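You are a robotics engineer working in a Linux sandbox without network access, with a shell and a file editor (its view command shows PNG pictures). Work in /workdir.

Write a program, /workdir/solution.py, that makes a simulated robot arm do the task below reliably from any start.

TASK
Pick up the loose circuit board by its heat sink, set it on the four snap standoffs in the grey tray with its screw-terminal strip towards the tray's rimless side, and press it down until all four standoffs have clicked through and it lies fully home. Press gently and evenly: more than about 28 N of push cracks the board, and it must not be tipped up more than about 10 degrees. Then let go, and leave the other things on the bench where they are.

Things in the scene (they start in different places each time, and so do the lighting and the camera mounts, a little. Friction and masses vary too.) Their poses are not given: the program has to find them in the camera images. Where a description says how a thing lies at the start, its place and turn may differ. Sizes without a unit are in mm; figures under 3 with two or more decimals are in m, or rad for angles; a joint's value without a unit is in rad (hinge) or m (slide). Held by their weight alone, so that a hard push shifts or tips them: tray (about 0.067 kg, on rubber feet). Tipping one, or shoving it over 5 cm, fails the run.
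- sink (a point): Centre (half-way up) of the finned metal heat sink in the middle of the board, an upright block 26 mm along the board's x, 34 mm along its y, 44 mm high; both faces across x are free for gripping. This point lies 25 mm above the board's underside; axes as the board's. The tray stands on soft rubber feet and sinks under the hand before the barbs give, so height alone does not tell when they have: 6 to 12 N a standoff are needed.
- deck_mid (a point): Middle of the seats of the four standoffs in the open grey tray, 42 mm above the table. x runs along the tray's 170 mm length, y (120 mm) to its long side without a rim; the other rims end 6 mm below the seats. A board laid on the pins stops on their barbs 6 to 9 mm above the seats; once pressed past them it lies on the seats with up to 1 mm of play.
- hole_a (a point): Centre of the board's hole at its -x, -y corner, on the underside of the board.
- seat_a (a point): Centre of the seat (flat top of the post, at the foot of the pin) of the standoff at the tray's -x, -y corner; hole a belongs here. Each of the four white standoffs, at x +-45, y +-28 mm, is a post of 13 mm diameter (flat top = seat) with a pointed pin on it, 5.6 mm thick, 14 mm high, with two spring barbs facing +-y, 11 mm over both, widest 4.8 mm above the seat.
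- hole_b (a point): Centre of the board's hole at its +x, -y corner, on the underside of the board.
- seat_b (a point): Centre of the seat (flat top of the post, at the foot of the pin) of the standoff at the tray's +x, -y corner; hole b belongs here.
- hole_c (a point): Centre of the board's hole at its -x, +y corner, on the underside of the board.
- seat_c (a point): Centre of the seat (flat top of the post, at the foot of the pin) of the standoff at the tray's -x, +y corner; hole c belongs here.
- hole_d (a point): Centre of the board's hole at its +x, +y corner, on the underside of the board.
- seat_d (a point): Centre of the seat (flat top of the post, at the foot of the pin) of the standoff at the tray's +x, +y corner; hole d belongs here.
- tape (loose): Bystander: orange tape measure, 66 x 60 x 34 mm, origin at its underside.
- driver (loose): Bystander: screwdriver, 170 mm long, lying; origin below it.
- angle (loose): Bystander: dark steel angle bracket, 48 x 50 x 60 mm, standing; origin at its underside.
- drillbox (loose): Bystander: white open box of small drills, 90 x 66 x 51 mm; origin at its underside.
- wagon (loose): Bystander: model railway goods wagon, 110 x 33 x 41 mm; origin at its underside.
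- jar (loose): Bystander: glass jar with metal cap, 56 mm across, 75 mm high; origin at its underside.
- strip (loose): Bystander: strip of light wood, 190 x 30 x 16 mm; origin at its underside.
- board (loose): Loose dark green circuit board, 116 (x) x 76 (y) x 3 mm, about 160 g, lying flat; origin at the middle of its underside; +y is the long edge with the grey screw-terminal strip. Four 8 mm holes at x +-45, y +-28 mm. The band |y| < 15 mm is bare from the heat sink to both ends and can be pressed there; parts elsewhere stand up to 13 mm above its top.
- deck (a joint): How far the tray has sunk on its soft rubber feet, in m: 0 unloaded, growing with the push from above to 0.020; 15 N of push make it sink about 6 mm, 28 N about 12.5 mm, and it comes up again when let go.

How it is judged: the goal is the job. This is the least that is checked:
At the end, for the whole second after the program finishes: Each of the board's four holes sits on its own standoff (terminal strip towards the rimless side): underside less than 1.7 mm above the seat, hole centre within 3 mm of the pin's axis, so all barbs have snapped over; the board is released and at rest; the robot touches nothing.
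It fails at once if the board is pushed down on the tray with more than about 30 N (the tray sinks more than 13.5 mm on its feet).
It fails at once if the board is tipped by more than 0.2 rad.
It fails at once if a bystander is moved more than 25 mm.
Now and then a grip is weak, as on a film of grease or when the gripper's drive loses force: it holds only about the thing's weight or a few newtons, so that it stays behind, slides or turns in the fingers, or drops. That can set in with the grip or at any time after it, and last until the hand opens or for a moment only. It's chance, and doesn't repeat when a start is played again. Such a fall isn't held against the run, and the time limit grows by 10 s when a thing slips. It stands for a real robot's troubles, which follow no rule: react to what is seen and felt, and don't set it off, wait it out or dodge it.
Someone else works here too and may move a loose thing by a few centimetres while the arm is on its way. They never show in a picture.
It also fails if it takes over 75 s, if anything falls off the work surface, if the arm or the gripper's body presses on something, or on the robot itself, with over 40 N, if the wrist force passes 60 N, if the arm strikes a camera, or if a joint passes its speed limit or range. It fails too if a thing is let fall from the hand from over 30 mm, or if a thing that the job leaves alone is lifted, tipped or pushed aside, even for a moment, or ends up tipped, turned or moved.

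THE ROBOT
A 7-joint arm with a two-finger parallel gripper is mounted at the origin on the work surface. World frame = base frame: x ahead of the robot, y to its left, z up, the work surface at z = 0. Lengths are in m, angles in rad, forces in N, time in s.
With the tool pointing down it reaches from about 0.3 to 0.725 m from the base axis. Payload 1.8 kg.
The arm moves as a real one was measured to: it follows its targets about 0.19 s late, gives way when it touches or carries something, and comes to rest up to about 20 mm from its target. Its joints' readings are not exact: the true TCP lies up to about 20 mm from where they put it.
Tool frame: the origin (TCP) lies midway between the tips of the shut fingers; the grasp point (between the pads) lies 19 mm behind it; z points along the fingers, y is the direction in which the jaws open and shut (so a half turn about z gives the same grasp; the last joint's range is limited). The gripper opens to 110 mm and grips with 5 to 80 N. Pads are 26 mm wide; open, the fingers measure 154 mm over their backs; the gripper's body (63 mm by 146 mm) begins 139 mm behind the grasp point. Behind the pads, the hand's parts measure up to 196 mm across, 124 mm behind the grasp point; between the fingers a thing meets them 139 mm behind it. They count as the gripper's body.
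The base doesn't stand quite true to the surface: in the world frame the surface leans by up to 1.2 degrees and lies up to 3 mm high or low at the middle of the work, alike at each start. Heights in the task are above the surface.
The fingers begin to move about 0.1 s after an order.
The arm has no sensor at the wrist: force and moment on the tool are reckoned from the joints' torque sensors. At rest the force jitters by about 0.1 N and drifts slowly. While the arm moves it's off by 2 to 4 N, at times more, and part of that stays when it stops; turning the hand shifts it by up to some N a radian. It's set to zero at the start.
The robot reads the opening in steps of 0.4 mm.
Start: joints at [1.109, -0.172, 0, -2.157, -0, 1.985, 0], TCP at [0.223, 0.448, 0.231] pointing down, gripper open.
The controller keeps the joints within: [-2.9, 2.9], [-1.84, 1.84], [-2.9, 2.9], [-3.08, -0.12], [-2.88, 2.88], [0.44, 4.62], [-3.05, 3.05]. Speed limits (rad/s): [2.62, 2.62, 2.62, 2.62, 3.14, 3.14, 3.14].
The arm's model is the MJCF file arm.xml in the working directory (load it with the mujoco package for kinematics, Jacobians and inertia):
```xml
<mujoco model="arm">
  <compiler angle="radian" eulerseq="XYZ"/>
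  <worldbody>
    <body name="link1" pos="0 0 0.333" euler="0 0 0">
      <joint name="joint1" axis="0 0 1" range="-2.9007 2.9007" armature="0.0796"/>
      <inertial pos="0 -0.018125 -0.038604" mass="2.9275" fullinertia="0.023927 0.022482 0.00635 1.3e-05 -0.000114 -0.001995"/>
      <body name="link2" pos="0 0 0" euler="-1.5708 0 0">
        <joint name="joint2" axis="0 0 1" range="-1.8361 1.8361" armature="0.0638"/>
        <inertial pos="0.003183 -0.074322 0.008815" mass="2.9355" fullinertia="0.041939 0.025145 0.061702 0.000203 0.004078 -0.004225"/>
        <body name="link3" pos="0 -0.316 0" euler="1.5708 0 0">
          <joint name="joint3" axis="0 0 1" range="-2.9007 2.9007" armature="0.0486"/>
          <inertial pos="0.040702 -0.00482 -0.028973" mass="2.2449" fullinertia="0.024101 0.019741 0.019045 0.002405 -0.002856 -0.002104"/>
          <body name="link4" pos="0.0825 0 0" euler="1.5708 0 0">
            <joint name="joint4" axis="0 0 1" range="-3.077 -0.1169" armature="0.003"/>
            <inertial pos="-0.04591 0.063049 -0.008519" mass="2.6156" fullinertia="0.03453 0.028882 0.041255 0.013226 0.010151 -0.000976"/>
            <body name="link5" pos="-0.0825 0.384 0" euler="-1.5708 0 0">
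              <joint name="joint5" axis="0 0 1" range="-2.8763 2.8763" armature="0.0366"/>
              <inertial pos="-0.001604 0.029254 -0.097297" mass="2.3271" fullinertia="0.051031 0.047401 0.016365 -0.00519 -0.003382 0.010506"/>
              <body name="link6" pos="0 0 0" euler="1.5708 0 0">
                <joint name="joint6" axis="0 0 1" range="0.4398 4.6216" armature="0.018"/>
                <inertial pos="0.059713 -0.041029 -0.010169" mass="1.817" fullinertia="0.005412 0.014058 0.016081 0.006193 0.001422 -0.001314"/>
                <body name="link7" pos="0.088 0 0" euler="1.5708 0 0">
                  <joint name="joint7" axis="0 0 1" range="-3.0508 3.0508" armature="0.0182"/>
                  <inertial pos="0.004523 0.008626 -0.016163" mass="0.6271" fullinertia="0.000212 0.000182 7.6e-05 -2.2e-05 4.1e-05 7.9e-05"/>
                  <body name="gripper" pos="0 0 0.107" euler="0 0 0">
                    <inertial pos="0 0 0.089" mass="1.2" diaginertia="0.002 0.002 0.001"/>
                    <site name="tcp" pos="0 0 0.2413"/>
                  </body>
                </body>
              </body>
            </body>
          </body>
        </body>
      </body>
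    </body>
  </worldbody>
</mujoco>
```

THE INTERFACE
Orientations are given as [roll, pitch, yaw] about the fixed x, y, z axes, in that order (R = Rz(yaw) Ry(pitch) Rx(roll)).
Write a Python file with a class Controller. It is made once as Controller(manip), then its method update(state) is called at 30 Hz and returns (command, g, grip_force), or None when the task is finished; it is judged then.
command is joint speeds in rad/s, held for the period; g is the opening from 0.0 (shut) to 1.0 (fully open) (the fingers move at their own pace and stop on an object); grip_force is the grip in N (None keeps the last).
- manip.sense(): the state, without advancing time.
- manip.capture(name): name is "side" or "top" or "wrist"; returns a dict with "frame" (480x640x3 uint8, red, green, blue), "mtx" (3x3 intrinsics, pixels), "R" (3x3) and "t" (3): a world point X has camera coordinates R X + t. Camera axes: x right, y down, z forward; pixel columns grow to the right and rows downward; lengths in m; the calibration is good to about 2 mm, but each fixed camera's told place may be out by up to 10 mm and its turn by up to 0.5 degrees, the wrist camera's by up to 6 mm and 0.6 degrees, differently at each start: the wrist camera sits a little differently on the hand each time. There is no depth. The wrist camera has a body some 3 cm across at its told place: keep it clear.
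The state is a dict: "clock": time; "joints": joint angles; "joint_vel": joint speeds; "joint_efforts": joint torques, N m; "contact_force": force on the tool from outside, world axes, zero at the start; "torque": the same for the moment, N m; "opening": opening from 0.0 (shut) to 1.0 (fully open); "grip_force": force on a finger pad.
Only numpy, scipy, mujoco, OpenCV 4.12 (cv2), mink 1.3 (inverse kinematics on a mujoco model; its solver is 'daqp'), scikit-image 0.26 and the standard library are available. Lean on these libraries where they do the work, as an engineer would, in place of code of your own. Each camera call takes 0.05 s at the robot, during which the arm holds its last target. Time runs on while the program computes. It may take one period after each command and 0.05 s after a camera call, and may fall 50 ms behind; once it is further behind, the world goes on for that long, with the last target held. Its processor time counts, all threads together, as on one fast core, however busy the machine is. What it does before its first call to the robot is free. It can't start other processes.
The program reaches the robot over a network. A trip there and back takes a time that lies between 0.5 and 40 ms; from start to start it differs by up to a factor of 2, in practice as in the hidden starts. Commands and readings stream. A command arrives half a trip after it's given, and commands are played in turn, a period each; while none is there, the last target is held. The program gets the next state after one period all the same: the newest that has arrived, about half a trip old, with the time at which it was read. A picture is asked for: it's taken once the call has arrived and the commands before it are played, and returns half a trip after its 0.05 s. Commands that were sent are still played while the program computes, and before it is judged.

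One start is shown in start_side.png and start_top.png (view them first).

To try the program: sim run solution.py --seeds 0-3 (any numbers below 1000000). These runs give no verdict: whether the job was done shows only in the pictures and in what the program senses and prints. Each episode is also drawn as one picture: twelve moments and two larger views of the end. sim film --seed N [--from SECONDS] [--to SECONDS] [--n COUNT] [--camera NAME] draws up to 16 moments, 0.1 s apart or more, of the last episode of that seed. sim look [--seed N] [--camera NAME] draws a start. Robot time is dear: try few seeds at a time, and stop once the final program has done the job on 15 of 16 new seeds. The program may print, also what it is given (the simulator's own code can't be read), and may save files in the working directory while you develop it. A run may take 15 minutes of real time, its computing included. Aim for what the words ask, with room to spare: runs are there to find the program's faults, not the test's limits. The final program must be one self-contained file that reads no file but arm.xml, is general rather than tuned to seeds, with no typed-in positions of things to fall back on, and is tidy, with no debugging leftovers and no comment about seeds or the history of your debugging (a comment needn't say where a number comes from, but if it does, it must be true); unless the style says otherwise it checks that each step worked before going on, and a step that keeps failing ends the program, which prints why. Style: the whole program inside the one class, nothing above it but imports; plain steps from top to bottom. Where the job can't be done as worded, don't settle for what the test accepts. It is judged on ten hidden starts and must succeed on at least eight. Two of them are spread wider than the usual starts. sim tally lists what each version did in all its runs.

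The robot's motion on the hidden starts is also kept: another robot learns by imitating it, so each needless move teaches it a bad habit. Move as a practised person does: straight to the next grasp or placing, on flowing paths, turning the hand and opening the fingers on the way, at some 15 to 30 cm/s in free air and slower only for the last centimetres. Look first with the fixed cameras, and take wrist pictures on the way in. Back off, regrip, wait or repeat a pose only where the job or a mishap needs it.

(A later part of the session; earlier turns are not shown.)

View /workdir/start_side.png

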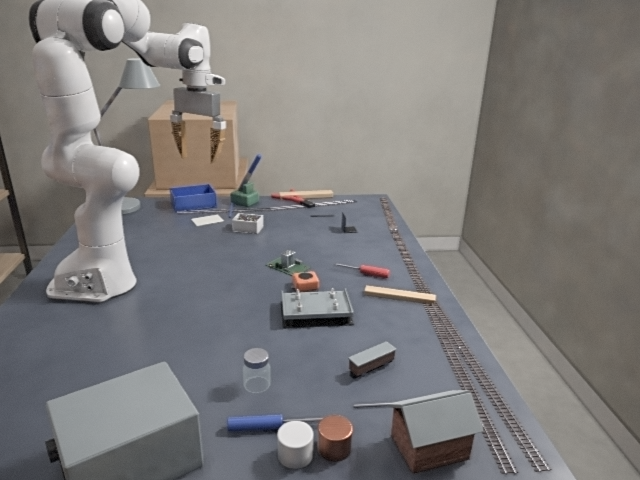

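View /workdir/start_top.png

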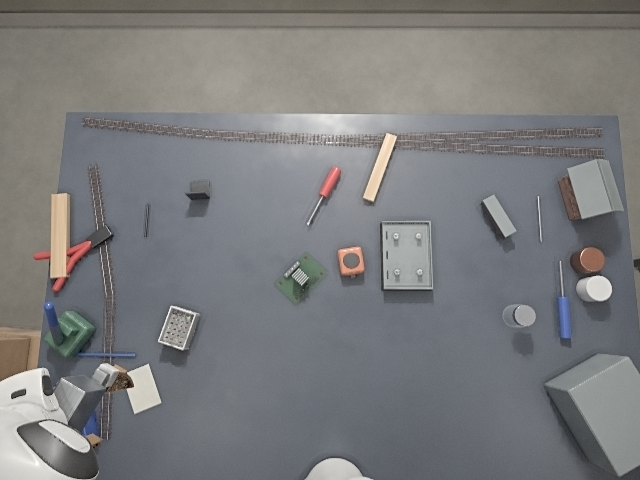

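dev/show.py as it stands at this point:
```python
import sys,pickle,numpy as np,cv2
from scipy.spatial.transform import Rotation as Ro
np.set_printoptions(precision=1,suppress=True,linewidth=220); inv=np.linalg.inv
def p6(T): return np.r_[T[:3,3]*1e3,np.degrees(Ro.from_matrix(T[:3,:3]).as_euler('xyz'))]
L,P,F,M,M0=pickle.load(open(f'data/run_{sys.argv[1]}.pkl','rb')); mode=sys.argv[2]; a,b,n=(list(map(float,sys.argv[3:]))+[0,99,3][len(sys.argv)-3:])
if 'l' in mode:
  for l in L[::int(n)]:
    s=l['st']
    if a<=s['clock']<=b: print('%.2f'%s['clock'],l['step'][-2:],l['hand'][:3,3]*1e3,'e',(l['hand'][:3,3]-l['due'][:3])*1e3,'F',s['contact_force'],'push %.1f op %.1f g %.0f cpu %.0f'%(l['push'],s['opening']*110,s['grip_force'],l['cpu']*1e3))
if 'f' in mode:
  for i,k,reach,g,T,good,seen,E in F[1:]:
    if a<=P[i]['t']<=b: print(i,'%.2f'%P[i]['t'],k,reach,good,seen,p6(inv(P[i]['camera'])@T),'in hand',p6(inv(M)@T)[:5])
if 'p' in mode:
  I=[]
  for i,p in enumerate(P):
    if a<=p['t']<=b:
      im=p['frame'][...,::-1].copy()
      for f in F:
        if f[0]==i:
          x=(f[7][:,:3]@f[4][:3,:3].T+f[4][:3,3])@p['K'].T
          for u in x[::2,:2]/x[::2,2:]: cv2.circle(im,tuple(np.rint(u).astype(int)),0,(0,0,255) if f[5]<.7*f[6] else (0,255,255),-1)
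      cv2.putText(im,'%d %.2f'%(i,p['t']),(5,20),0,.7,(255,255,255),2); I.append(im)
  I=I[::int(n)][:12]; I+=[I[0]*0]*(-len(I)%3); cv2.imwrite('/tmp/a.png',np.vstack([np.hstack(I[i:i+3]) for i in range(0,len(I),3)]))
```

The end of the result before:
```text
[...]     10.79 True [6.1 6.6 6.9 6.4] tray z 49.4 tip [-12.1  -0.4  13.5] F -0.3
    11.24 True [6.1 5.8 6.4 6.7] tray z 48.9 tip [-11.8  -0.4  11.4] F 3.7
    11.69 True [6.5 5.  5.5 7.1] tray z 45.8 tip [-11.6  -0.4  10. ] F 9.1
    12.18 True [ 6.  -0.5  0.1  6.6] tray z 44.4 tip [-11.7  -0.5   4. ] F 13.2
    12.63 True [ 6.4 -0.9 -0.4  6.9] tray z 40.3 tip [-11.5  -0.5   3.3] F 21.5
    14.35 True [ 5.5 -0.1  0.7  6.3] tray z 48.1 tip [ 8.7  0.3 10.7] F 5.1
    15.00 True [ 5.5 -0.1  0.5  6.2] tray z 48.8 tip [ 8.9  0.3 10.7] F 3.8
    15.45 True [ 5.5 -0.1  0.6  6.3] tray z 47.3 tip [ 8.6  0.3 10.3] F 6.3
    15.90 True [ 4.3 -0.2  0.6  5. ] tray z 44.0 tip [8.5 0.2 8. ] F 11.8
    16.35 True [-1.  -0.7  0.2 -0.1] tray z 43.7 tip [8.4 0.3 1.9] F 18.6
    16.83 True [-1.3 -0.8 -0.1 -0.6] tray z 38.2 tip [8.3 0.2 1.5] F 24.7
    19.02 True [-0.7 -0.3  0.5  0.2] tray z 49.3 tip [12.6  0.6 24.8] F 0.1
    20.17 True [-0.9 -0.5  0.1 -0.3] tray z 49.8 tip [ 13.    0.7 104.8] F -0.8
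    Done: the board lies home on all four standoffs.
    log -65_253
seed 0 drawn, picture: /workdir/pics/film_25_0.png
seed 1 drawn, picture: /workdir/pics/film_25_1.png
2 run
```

```bash
cd /workdir; python dev/show.py 187_-122 l 0 15 3; python dev/show.py 187_-122 f 0 9;  python dev/show.py 187_-122 p 0 14 2
```

View /tmp/a.png

```text
0.10 ['bring_board', 'pick'] [222.4 447.  230. ] e [-0.  0.  0.] F [ 0.1 -0.2  0.1] push 0.0 op 109.9 g 0 cpu 354
0.52 ['bring_board', 'pick'] [222.5 447.  229.9] e [-5.4  4.7  2.2] F [-0.  -0.6 -0. ] push 0.0 op 109.9 g 0 cpu 0
0.62 ['bring_board', 'pick'] [231.  441.4 226.9] e [-5.8  6.7  2.8] F [-5.4  4.2  1.2] push 0.0 op 109.9 g 0 cpu 0
0.72 ['bring_board', 'pick'] [256.8 419.8 216. ] e [ 6.5 -3.  -2.4] F [ 3.3  0.3 -3.7] push 0.0 op 109.9 g 0 cpu 0
0.82 ['bring_board', 'pick'] [274.  402.4 208.6] e [ 6.2 -5.4 -2.6] F [ 1.8 -0.6 -0.5] push 0.0 op 109.9 g 0 cpu 0
0.92 ['bring_board', 'pick'] [285.5 395.1 204.9] e [-1.6  4.   1.6] F [-1.2  2.   0.4] push 0.0 op 109.9 g 0 cpu 0
1.02 ['bring_board', 'pick'] [304.7 376.2 195.9] e [-1.9  2.   0.7] F [-1.4  1.7  0.2] push 0.0 op 109.9 g 0 cpu 1
1.12 ['bring_board', 'pick'] [331.6 349.8 184.4] e [ 5.5 -7.5 -2.8] F [ 2.  -2.3 -2.5] push 0.0 op 109.9 g 0 cpu 0
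1.22 ['bring_board', 'pick'] [352.3 335.  177.4] e [ 6.7 -5.5 -1.8] F [ 5.  -2.2 -1.2] push 0.0 op 109.9 g 0 cpu 0
1.32 ['bring_board', 'pick'] [363.2 325.5 171.3] e [-1.9  1.9  0.2] F [-0.8  2.6 -1.4] push 0.0 op 109.9 g 0 cpu 0
1.52 ['bring_board', 'pick'] [407.7 284.4 154. ] e [ 3.6 -5.5 -1. ] F [ 3.6 -3.   0.2] push 0.0 op 70.5 g 0 cpu 1
1.62 ['bring_board', 'pick'] [424.  266.4 145.9] e [ 0.4 -6.6 -1.1] F [ 3.1 -4.1 -0.2] push 0.0 op 66.5 g 0 cpu 0
1.77 ['bring_board', 'pick'] [453.1 249.5 135.7] e [-0.2  2.3  0.1] F [ 2.1  0.4 -1.3] push 0.0 op 66.1 g 0 cpu 15
1.87 ['bring_board', 'pick'] [473.8 226.9 127.4] e [-0.  -2.4 -1.7] F [ 1.7 -0.1 -2.6] push 0.0 op 66.1 g 0 cpu 0
1.97 ['bring_board', 'pick'] [495.2 206.  121.2] e [ 1.4 -5.9 -2.7] F [ 3.9 -3.2 -1.7] push 0.0 op 66.1 g 0 cpu 0
2.12 ['bring_board', 'pick'] [517.9 188.6 117.7] e [ 1.3 -2.4 -1.1] F [ 2.9 -3.3 -1.3] push 0.0 op 66.1 g 0 cpu 17
2.22 ['bring_board', 'pick'] [523.5 181.7 115.4] e [-1.4 -0.6 -1.2] F [ 0.4 -2.9 -1.8] push 0.0 op 66.1 g 0 cpu 0
2.32 ['bring_board', 'pick'] [530.5 177.1 113.3] e [ 2.2 -1.   0. ] F [ 4.  -4.   0.1] push 0.0 op 66.1 g 0 cpu 1
2.47 ['bring_board', 'pick'] [529.1 175.2 102. ] e [ 0.3 -1.9  0.9] F [ 3.6 -3.9  0.8] push 0.0 op 66.1 g 0 cpu 14
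2.57 ['bring_board', 'pick'] [526.3 178.9  87.8] e [-2.3  2.1  0.9] F [ 3.4 -2.1  0.6] push 0.0 op 66.1 g 0 cpu 0
2.67 ['bring_board', 'pick'] [527.7 179.9  70.6] e [-0.6  3.4  1.3] F [ 2.6 -1.5  0.2] push 0.0 op 66.1 g 0 cpu 0
2.83 ['bring_board', 'pick'] [525.7 175.3  38.4] e [-1.7 -0.5 -3.5] F [ 2.6 -4.8 -0.2] push 0.0 op 66.1 g 0 cpu 16
2.92 ['bring_board', 'pick'] [525.7 176.4  24.9] e [-1.   1.  -4.4] F [ 3.8 -2.9 -2.7] push 0.0 op 66.1 g 0 cpu 1
3.02 ['bring_board', 'pick'] [525.8 177.3  19.2] e [-0.5  2.1 -2.6] F [ 3.6 -2.9 -2.9] push 0.0 op 66.1 g 0 cpu 0
3.12 ['bring_board', 'pick'] [525.7 176.7  18.6] e [-0.2  1.4 -0.3] F [ 4.7 -3.5 -2. ] push 0.0 op 66.1 g 0 cpu 1
3.23 ['bring_board', 'pick'] [527.  176.5  18.2] e [ 1.5  0.6 -0.3] F [ 4.  -4.2  0.5] push 0.0 op 40.1 g 0 cpu 0
3.38 ['carry', 'wait'] [526.  176.7  18. ] e [ 1.5 -0.4 -0.1] F [ 2.6 -4.3 -0.9] push 0.0 op 23.8 g 50 cpu 0
3.48 ['carry', 'wait'] [525.6 176.7  17.9] e [ 1.1 -0.5 -0.2] F [ 2.  -3.8 -0.1] push 0.0 op 23.8 g 50 cpu 0
3.58 ['carry', 'wait'] [525.5 177.2  18. ] e [ 1.   0.  -0.2] F [ 1.5 -2.7 -2.6] push 0.0 op 23.8 g 50 cpu 0
3.67 ['carry', 'wait'] [526.1 177.3  19.4] e [ 1.6  0.2 -0.9] F [ 2.3 -2.5 -3.3] push 0.0 op 23.8 g 50 cpu 0
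3.77 ['carry', 'wait'] [525.3 177.   24.5] e [ 0.8 -0.2 -2.5] F [ 3.  -4.7 -3.9] push 0.0 op 23.8 g 50 cpu 1
3.92 ['bring_board', 'carry'] [525.8 176.9  45.2] e [ 1.3 -0.3 -1.9] F [ 1.1 -2.5 -2.6] push 0.0 op 23.8 g 50 cpu 0
4.03 ['bring_board', 'carry'] [527.4 177.3  64.6] e [ 2.9  0.1 -0. ] F [ 4.4 -1.8 -2.7] push 0.0 op 23.8 g 50 cpu 0
4.12 ['bring_board', 'carry'] [525.  176.4  83.1] e [ 0.5 -0.4  1.9] F [ 3.9 -4.4 -1.5] push 0.0 op 23.8 g 50 cpu 0
4.28 ['bring_board', 'carry'] [525.9 171.9 101.8] e [2.  1.8 4. ] F [ 2.8 -1.4 -1.5] push 0.0 op 23.8 g 50 cpu 1
4.38 ['bring_board', 'carry'] [525.1 161.9 105. ] e [2.  3.5 2.8] F [ 3.3 -0.7 -0. ] push 0.0 op 23.8 g 50 cpu 0
4.47 ['bring_board', 'carry'] [521.5 142.2 102. ] e [-0.3  1.6 -0.8] F [ 2.8 -1.8 -2.5] push 0.0 op 23.8 g 50 cpu 0
4.62 ['bring_board', 'carry'] [519.  102.8 100.7] e [-0.3 -2.2 -2.1] F [ 3.4 -5.8 -2.9] push 0.0 op 23.8 g 50 cpu 18
4.72 ['bring_board', 'carry'] [519.6  80.1 104.1] e [2.2 0.6 1.2] F [ 2.3 -3.8 -2.6] push 0.0 op 23.8 g 50 cpu 2
4.83 ['bring_board', 'carry'] [517.1  56.4 104.6] e [1.6 2.6 1.7] F [ 3.1 -3.6 -1.8] push 0.0 op 23.8 g 50 cpu 0
4.92 ['bring_board', 'carry'] [512.8  25.6 101.8] e [-0.9 -2.6 -1.1] F [ 1.7 -5.1 -4. ] push 0.0 op 23.8 g 50 cpu 0
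5.08 ['bring_board', 'carry'] [512.4 -13.2 102.4] e [ 1.5 -2.9 -0.6] F [  1.2 -10.8  -1.6] push 0.0 op 23.8 g 50 cpu 0
5.17 ['bring_board', 'carry'] [510.2 -32.9 103.4] e [1.2 3.  0.3] F [ 0.9 -4.7 -1.3] push 0.0 op 23.8 g 50 cpu 0
5.28 ['bring_board', 'carry'] [505.8 -62.  102.6] e [-1.5 -0.3 -0.5] F [ 0.4 -6.2 -3.2] push 0.0 op 23.8 g 50 cpu 0
5.42 ['bring_board', 'carry'] [ 502.9 -106.3  101.4] e [-3.1 -7.6 -1.2] F [  0.3 -12.6  -2.4] push 0.0 op 23.8 g 50 cpu 0
5.53 ['bring_board', 'carry'] [ 504.4 -119.7  100.8] e [-1.9 -0.8 -0.9] F [ 0.8 -9.3 -1.6] push 0.0 op 23.8 g 50 cpu 0
5.62 ['bring_board', 'carry'] [ 505.4 -130.9   99.7] e [-1.4  1.4 -1.3] F [ 1.1 -8.  -4.1] push 0.0 op 23.8 g 50 cpu 0
5.78 ['bring_board', 'carry'] [ 503.6 -144.4   96.7] e [-2.4 -4.2 -1. ] F [-1.4 -9.2 -2.3] push 0.0 op 23.8 g 50 cpu 27
5.88 ['bring_board', 'carry'] [ 505.3 -140.4   93. ] e [0.1 0.4 0.8] F [ 1.2 -9.  -1.9] push 0.0 op 23.8 g 50 cpu 0
5.97 ['bring_board', 'carry'] [ 505.8 -135.1   86.2] e [0.7 5.9 0.6] F [ 0.8 -5.4 -0.1] push 0.0 op 23.8 g 50 cpu 0
6.08 ['bring_board', 'carry'] [ 502.6 -139.3   77.4] e [-2.6  1.9 -1.9] F [ 0.2 -6.3 -4. ] push 0.0 op 23.8 g 50 cpu 0
6.22 ['bring_board', 'carry'] [ 501.8 -145.5   72. ] e [-2.8 -4.  -2.2] F [ -0.1 -11.4  -3.9] push 0.0 op 23.8 g 50 cpu 1
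6.33 ['bring_board', 'carry'] [ 504.6 -142.    73.5] e [ 0.1 -0.4 -0.5] F [-0.3 -6.8 -1.9] push 0.0 op 23.8 g 50 cpu 0
6.42 ['bring_board', 'set_down'] [ 504.8 -140.7   73.6] e [ 0.3  0.9 -0.4] F [ 0.  -8.1 -1.6] push 0.0 op 23.8 g 50 cpu 0
6.53 ['bring_board', 'set_down'] [ 503.8 -141.9   73.6] e [-0.9 -0.6 -0.5] F [-0.3 -9.4 -2.7] push 0.0 op 23.8 g 50 cpu 0
6.62 ['bring_board', 'set_down'] [ 504.8 -142.4   74. ] e [-0.2 -1.4  0. ] F [ 0.  -8.4 -1.2] push 0.0 op 23.8 g 50 cpu 2
6.72 ['bring_board', 'set_down'] [ 504.2 -141.4   72.2] e [-0.9 -0.4 -0.1] F [ 0.3 -7.5 -2.7] push 0.0 op 23.8 g 50 cpu 1
6.83 ['bring_board', 'set_down'] [ 503.8 -141.1   68.7] e [-1.3 -0.1 -0.2] F [-0.7 -7.9 -2.8] push 0.0 op 23.8 g 50 cpu 0
6.92 ['bring_board', 'set_down'] [ 505.3 -141.5   65. ] e [ 0.2 -0.5 -0.2] F [-0.1 -7.2 -0.9] push 0.0 op 23.8 g 50 cpu 0
7.03 ['bring_board', 'set_down'] [ 503.9 -141.    62.3] e [-1.2  0.1 -0.5] F [ 0.3 -8.1 -3.4] push 0.0 op 23.8 g 50 cpu 0
7.12 ['bring_board', 'set_down'] [ 504.2 -141.    62.3] e [-1.   0.1  0.1] F [-1.3 -6.9 -1.4] push 0.0 op 23.8 g 50 cpu 0
7.28 ['press_home', 'wait'] [ 504.2 -141.    62.3] e [-1.   0.1  0. ] F [-0.9 -6.5 -1.7] push 0.0 op 23.8 g 50 cpu 1
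7.38 ['press_home', 'wait'] [ 504.6 -141.2   62.4] e [-0.5 -0.1  0.2] F [-0.  -8.5 -0.4] push 0.0 op 37.9 g 0 cpu 0
7.47 ['press_end', 'wait'] [ 505.5 -141.4   62.6] e [ 0.3 -0.3  0.4] F [ 1.  -9.3 -2. ] push 0.0 op 75.9 g 0 cpu 0
7.58 ['press_end', 'wait'] [ 505.4 -141.3   62.6] e [ 0.3 -0.3  0.4] F [ 1.3 -8.5 -1.6] push 0.0 op 104.8 g 0 cpu 0
7.67 ['press_end', 'wait'] [ 505.5 -141.4   62.6] e [ 0.4 -0.3  0.3] F [ 1.4 -8.3 -1.5] push 0.0 op 109.5 g 0 cpu 0
7.78 ['press_end', 'wait'] [ 505.1 -141.3   62.2] e [ 1.2 -0.4  0.1] F [ 2.1 -7.3 -1.5] push 0.0 op 109.9 g 0 cpu 0
7.88 ['press_end', 'wait'] [ 501.6 -140.3   61.6] e [ 0.9 -0.  -0.2] F [ 1.3 -8.5 -0.2] push 0.0 op 109.9 g 0 cpu 0
7.97 ['press_end', 'wait'] [ 497.  -138.9   61.3] e [ 0.7  0.4 -0.1] F [-0.2 -9.3 -0.7] push 0.0 op 109.9 g 0 cpu 0
8.07 ['press_end', 'wait'] [ 493.7 -138.    61.7] e [0.7 0.7 0.7] F [ 1.2 -7.5 -0.9] push 0.0 op 109.9 g 0 cpu 0
8.18 ['press_end', 'wait'] [ 491.6 -137.4   61.8] e [-0.2  1.1  0.9] F [ 0.6 -8.3 -0.7] push 0.0 op 109.9 g 0 cpu 0
8.28 ['press_end', 'wait'] [ 491.6 -137.5   61.8] e [-0.1  1.   0.9] F [ 0.1 -8.6 -0.1] push 0.0 op 109.9 g 0 cpu 0
8.43 ['press_end', 'wait'] [ 491.6 -137.4   61.8] e [-0.1  1.   0.8] F [-0.1 -8.8  0.2] push 0.0 op 109.9 g 0 cpu 0
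8.53 ['press_end', 'wait'] [ 491.6 -137.4   61.8] e [-0.   1.1  0.9] F [-0.1 -8.9  0. ] push 0.0 op 109.9 g 0 cpu 1
8.62 ['press_end', 'wait'] [ 492.  -137.6   61.7] e [0.3 0.9 0.9] F [-0.2 -9.5 -0.5] push 0.0 op 109.9 g 0 cpu 1
8.72 ['press_end', 'wait'] [ 492.7 -138.    60.4] e [1.2 0.3 0.9] F [ 0.5 -8.6  0.1] push 0.0 op 109.9 g 0 cpu 1
8.82 ['press_end', 'wait'] [ 490.7 -137.9   57.6] e [-0.6  0.   0.5] F [-0.3 -7.9 -1.3] push 0.0 op 109.9 g 0 cpu 1
8.93 ['press_end', 'wait'] [ 490.3 -137.4   56.2] e [-0.9  0.4  0.5] F [-0.2 -8.  -0.6] push 0.0 op 109.9 g 0 cpu 0
9.07 ['press_home', 'press_end'] [ 491.7 -137.8   56.6] e [ 0.5 -0.   1.4] F [ -1.8 -10.   -0.6] push 1.0 op 109.9 g 0 cpu 1
9.18 ['press_home', 'press_end'] [ 491.7 -137.8   56.6] e [ 0.5 -0.   2.2] F [-1.5 -9.7 -0.2] push 2.5 op 109.9 g 0 cpu 2
9.28 ['press_home', 'press_end'] [ 491.4 -137.7   56.1] e [0.3 0.1 2.4] F [-1.3 -9.1  1.3] push 4.0 op 109.9 g 0 cpu 0
9.38 ['press_home', 'press_end'] [ 490.4 -137.4   54.1] e [-0.8  0.4  1.1] F [ 0.7 -8.2 -0.7] push 5.5 op 109.9 g 0 cpu 1
9.53 ['press_home', 'press_end'] [ 490.8 -137.4   51.3] e [-0.4  0.3 -0.9] F [-0.1 -8.9  3.5] push 7.0 op 109.9 g 3 cpu 2
9.63 ['press_home', 'press_end'] [ 490.9 -137.4   51.1] e [-0.3  0.4 -0.4] F [-1.4 -8.6  4.6] push 8.5 op 109.9 g 3 cpu 0
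9.73 ['press_home', 'press_end'] [ 490.8 -137.4   50.7] e [-0.4  0.4 -0. ] F [-0.8 -9.1  5.3] push 10.0 op 109.9 g 3 cpu 0
9.83 ['press_home', 'press_end'] [ 490.9 -137.4   49.5] e [-0.3  0.4 -0.5] F [-1.  -8.7  8.2] push 11.5 op 109.9 g 4 cpu 0
9.98 ['press_home', 'press_end'] [ 491.  -137.4   47.5] e [-0.2  0.4 -1.7] F [-2.5 -9.9 11. ] push 13.0 op 109.9 g 5 cpu 1
10.08 ['press_home', 'press_end'] [ 490.9 -137.4   46.7] e [-0.3  0.4 -1.7] F [-3.1 -7.8 11.1] push 14.5 op 109.9 g 5 cpu 0
10.18 ['press_home', 'press_end'] [ 490.9 -137.3   46.2] e [-0.3  0.4 -1.5] F [-2.4 -8.1 11.9] push 16.0 op 109.9 g 6 cpu 0
10.28 ['press_home', 'press_end'] [ 491.  -137.4   44.8] e [-0.2  0.4 -2.2] F [-2.3 -9.  12.7] push 17.5 op 109.9 g 6 cpu 1
10.43 ['press_home', 'press_end'] [ 491.1 -137.3   40.5] e [-0.1  0.5 -5.7] F [-1.6 -7.  11.7] push 19.0 op 109.9 g 7 cpu 0
10.53 ['press_home', 'press_end'] [ 491.1 -137.2   38.3] e [-0.   0.5 -7.1] F [-3.1 -6.3 14.5] push 20.5 op 109.9 g 8 cpu 1
10.63 ['press_home', 'press_end'] [ 491.2 -137.3   38.2] e [ 0.   0.5 -6.5] F [-3.4 -6.4 16.1] push 22.0 op 109.9 g 8 cpu 0
10.73 ['press_home', 'press_end'] [ 491.2 -137.3   37.7] e [ 0.   0.5 -6.3] F [-3.7 -6.1 17.4] push 23.5 op 109.9 g 9 cpu 0
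10.88 ['press_home', 'press_end'] [ 491.2 -137.3   35.9] e [ 0.   0.5 -7.3] F [-4.5 -5.2 21.2] push 25.0 op 109.9 g 10 cpu 0
10.98 ['press_home', 'press_end'] [ 491.2 -137.2   35.3] e [ 0.   0.6 -7.3] F [-3.9 -5.5 20. ] push 26.3 op 109.9 g 10 cpu 0
11.08 ['press_home', 'press_end'] [ 491.2 -137.3   34.9] e [-0.   0.5 -7. ] F [-4.5 -5.8 20.4] push 27.6 op 109.9 g 11 cpu 0
11.18 ['press_home', 'press_end'] [ 491.2 -137.2   34. ] e [ 0.   0.5 -7.4] F [-4.9 -6.  21.4] push 28.7 op 109.9 g 11 cpu 0
11.33 ['press_home', 'press_end'] [ 491.2 -137.2   32.7] e [ 0.   0.6 -8.2] F [-6.7 -6.1 23.2] push 29.5 op 109.9 g 12 cpu 0
11.43 ['press_home', 'press_end'] [ 491.2 -137.2   32.5] e [ 0.   0.6 -8.4] F [-6.4 -5.2 23.9] push 22.5 op 109.9 g 12 cpu 0
11.53 ['press_home', 'press_end'] [ 491.5 -137.2   32.8] e [ 0.3  0.6 -8.1] F [-7.  -5.  23.5] push 15.5 op 109.9 g 12 cpu 0
11.63 ['press_home', 'press_end'] [ 492.  -137.4   35.5] e [ 0.8  0.4 -5.6] F [-6.8 -7.1 18.2] push 8.5 op 109.9 g 9 cpu 1
11.73 ['press_home', 'press_end'] [ 491.8 -137.4   41.3] e [ 0.6  0.4 -1.7] F [-2.3 -9.3  8.2] push 1.5 op 109.9 g 5 cpu 0
11.83 ['press_end', 'wait'] [ 491.7 -137.6   47.7] e [0.5 0.2 0.6] F [ 0.1 -8.8 -2.2] push 0.0 op 109.9 g 0 cpu 0
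11.93 ['press_end', 'wait'] [ 493.  -138.    53.6] e [ 1.8 -0.2  0.9] F [ 1.7 -7.6 -0.7] push 0.0 op 109.9 g 0 cpu 0
12.03 ['press_end', 'wait'] [ 493.2 -138.    58.5] e [ 2.  -0.2  0.9] F [ 0.2 -9.  -2. ] push 0.0 op 109.9 g 0 cpu 1
12.13 ['press_end', 'wait'] [ 492.1 -137.7   61.6] e [0.9 0.1 0.7] F [-0.3 -8.3 -0.4] push 0.0 op 109.9 g 0 cpu 0
12.23 ['press_end', 'wait'] [ 492.3 -137.8   62. ] e [1.1 0.  1.1] F [ 0.1 -8.3 -1.4] push 0.0 op 109.9 g 0 cpu 1
12.33 ['press_end', 'wait'] [ 492.1 -137.7   61.7] e [0.9 0.1 0.8] F [-0.8 -7.3 -0.8] push 0.0 op 109.9 g 0 cpu 0
12.43 ['press_end', 'wait'] [ 492.5 -137.8   60.9] e [ 0.3 -0.2  0.4] F [-0.7 -7.6 -1.5] push 0.0 op 109.9 g 0 cpu 0
12.53 ['press_end', 'wait'] [ 495.2 -138.2   58.8] e [-1.4 -1.2  0.4] F [-0.2 -7.8 -1.1] push 0.0 op 109.9 g 0 cpu 0
12.63 ['press_end', 'wait'] [ 501.3 -137.    55.8] e [-2.6 -1.2  0.7] F [-1.7 -8.9 -0.4] push 0.0 op 109.9 g 0 cpu 0
12.73 ['press_end', 'wait'] [ 506.1 -135.5   52. ] e [-4.4 -0.8 -0.1] F [-4.8 -8.6  3.8] push 0.0 op 109.9 g 3 cpu 0
12.83 ['press_end', 'wait'] [ 507.  -135.5   49.2] e [-6.7 -1.3 -1.3] F [-5.6 -9.   4.8] push 0.0 op 109.9 g 4 cpu 1
12.93 ['press_end', 'wait'] [ 508.6 -135.5   49.9] e [-5.6 -1.4 -0.4] F [-5.3 -9.7  3.6] push 0.0 op 109.9 g 3 cpu 0
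13.08 ['press_end', 'wait'] [ 510.3 -135.3   51. ] e [-3.9 -1.2  0.7] F [-2.9 -9.5  3.4] push 0.0 op 109.9 g 2 cpu 27
13.18 ['press_end', 'wait'] [ 510.1 -135.2   50.7] e [-4.  -1.1  0.4] F [-2.9 -9.3  2.9] push 0.0 op 109.9 g 2 cpu 0
13.28 ['press_end', 'wait'] [ 510.4 -135.3   50.9] e [-3.7 -1.2  0.6] F [ -4.9 -10.5   2.3] push 0.0 op 109.9 g 2 cpu 0
13.38 ['press_end', 'wait'] [ 510.6 -135.1   51.7] e [-4.6 -0.9  0.6] F [ -5.5 -10.   -0.1] push 0.0 op 109.9 g 2 cpu 0
13.48 ['press_end', 'wait'] [ 514.4 -134.7   53.4] e [-4.2 -0.2 -0.4] F [-4.4 -8.7 -0.9] push 0.0 op 109.9 g 2 cpu 0
13.58 ['press_end', 'wait'] [ 518.7 -133.9   54.2] e [-2.7  0.7 -1.7] F [-1.7 -9.8 -1.6] push 0.0 op 109.9 g 1 cpu 0
13.73 ['press_home', 'press_end'] [ 520.3 -134.2   55.5] e [-1.5  0.5 -0.6] F [-1.7 -9.7 -2.1] push 0.5 op 109.9 g 2 cpu 31
13.83 ['press_home', 'press_end'] [ 520.4 -134.2   55.6] e [-1.4  0.5  0.2] F [-2.3 -9.3 -2.1] push 2.0 op 109.9 g 1 cpu 0
13.93 ['press_home', 'press_end'] [ 520.  -134.1   54.6] e [-1.9  0.6  0. ] F [-2.6 -9.3 -1.2] push 3.5 op 109.9 g 1 cpu 0
14.03 ['press_home', 'press_end'] [ 519.8 -134.    52.4] e [-2.1  0.7 -1.4] F [-2.2 -7.2  1.1] push 5.0 op 109.9 g 1 cpu 0
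14.18 ['press_home', 'press_end'] [ 519.8 -134.1   48.9] e [-2.1  0.6 -4.1] F [-1.9 -9.2  2.7] push 6.5 op 109.9 g 1 cpu 23
14.28 ['press_home', 'press_end'] [ 519.9 -134.1   46.3] e [-2.   0.6 -6.1] F [-3.1 -8.5  3.4] push 8.0 op 109.9 g 2 cpu 0
14.38 ['press_home', 'press_end'] [ 519.9 -134.1   45.1] e [-2.   0.6 -6.5] F [-3.  -8.6  4.6] push 9.5 op 109.9 g 2 cpu 1
14.48 ['press_home', 'press_end'] [ 519.9 -134.1   44.6] e [-2.   0.6 -6.3] F [-2.8 -8.8  6. ] push 11.0 op 109.9 g 3 cpu 0
14.63 ['press_home', 'press_end'] [ 519.9 -134.1   42.9] e [-2.   0.6 -7.2] F [-3.5 -8.6  7.2] push 12.5 op 109.9 g 4 cpu 26
14.73 ['press_home', 'press_end'] [ 520.  -134.1   41.9] e [-1.9  0.6 -7.4] F [-3.9 -7.1  8.3] push 14.0 op 109.9 g 5 cpu 1
14.83 ['press_home', 'press_end'] [ 519.9 -134.1   41.4] e [-2.   0.6 -7.2] F [-3.8 -7.7  9.9] push 15.5 op 109.9 g 5 cpu 2
14.93 ['press_home', 'press_end'] [ 520.  -134.1   40.4] e [-1.9  0.6 -7.4] F [-3.6 -7.1 11.3] push 17.0 op 109.9 g 6 cpu 0
1 1.40 board 0.025 137 137 [531.3 179.3  10.9  -1.5  -1.1  84.7] in hand [ 74.3 203.2 158.  178.4   1.2]
2 1.77 board 0.01 192 192 [529.2 177.3   9.5  -1.7  -0.9  84.9] in hand [ 67.9  95.9 129.9 178.4   0.8]
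3 2.12 board 0.01 174 174 [527.2 175.3   7.9  -1.7  -0.5  85. ] in hand [ 12.4  18.7 110.9 179.3  -0.1]
4 2.47 board 0.01 129 129 [526.4 175.    7.7  -1.7   0.4  85.2] in hand [  -8.1    1.7   99.5 -179.8   -1.3]
5 2.83 board 0.01 99 99 [524.8 177.2   7.1  -1.8  -0.4  85.3] in hand [ -3.1  -0.4  40.9 179.8  -0.3]
6 3.34 board 0.004 101 101 [523.4 176.8   7.   -1.1  -0.9  84.9] in hand [  -3.5    0.    10.7 -179.2    0.8]
7 3.86 board 0.004 101 101 [521.5 176.8  17.4  -0.   -0.7  84.9] in hand [  -3.4    0.2   10.1 -178.3    0.5]
8 4.24 board 0.004 101 101 [521.5 175.8  81.9  -1.3  -1.3  84.4] in hand [  -3.7    0.1   11.2 -179.2    0.9]
9 4.62 board 0.004 100 100 [515.3 116.9  88.6  -0.4  -1.   68.6] in hand [  -3.7    0.2   11.2 -179.1    0.9]
10 5.01 board 0.004 92 100 [509.8  17.9  90.   -1.   -0.3  42.5] in hand [  -3.6    0.2   11.2 -179.6    0.5]
10 5.01 tray 0.045 178 186 [ 508.2 -136.    46.2   -0.2   -1.7    5.1] in hand [ 107.6  105.5   58.  -179.     1. ]
11 5.39 board 0.004 99 100 [502.3 -81.1  91.1   0.6  -0.9  16.7] in hand [  -3.6    0.3   10.7 -178.4    1.6]
11 5.39 tray 0.008 228 232 [ 505.4 -138.1   44.7   -0.6   -1.7    5.1] in hand [  50.8   13.5   58.2 -179.5    2.1]
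12 5.78 board 0.004 96 101 [ 503.6 -138.7   86.    -1.1   -1.3    5.5] in hand [ -3.6   0.3  11.8 179.9   0.7]
12 5.78 tray 0.008 149 179 [ 504.2 -138.5   43.1   -0.8   -0.8    5.1] in hand [  -4.5    0.1   54.7 -179.8    0.2]
13 6.16 board 0.004 95 101 [ 501.  -139.    63.1   -2.4   -0.1    4.9] in hand [ -3.5   0.2  11.8 179.4   0.5]
13 6.16 tray 0.008 164 172 [ 504.6 -137.8   43.4   -0.8   -0.3    5.2] in hand [  -5.1   -3.5   31.5 -179.     0.6]
14 7.21 board 0.004 97 101 [ 503.5 -137.5   50.5   -0.6   -0.3    5. ] in hand [ -3.6   0.3  11.7 179.6   0.8]
14 7.21 tray 0.008 163 171 [ 503.8 -137.6   43.    -0.7   -0.6    5.2] in hand [ -3.5  -0.1  19.2 179.5   1. ]
15 8.39 board 0.01 168 169 [ 503.5 -136.4   50.1   -0.5   -1.3    5.2] in hand [  -0.   -11.8   11.8 -179.9    0.7]
15 8.39 tray 0.008 149 164 [ 503.5 -136.8   43.3   -0.5   -1.5    5.2] in hand [   0.2  -11.7   18.7 -179.9    0.8]
```

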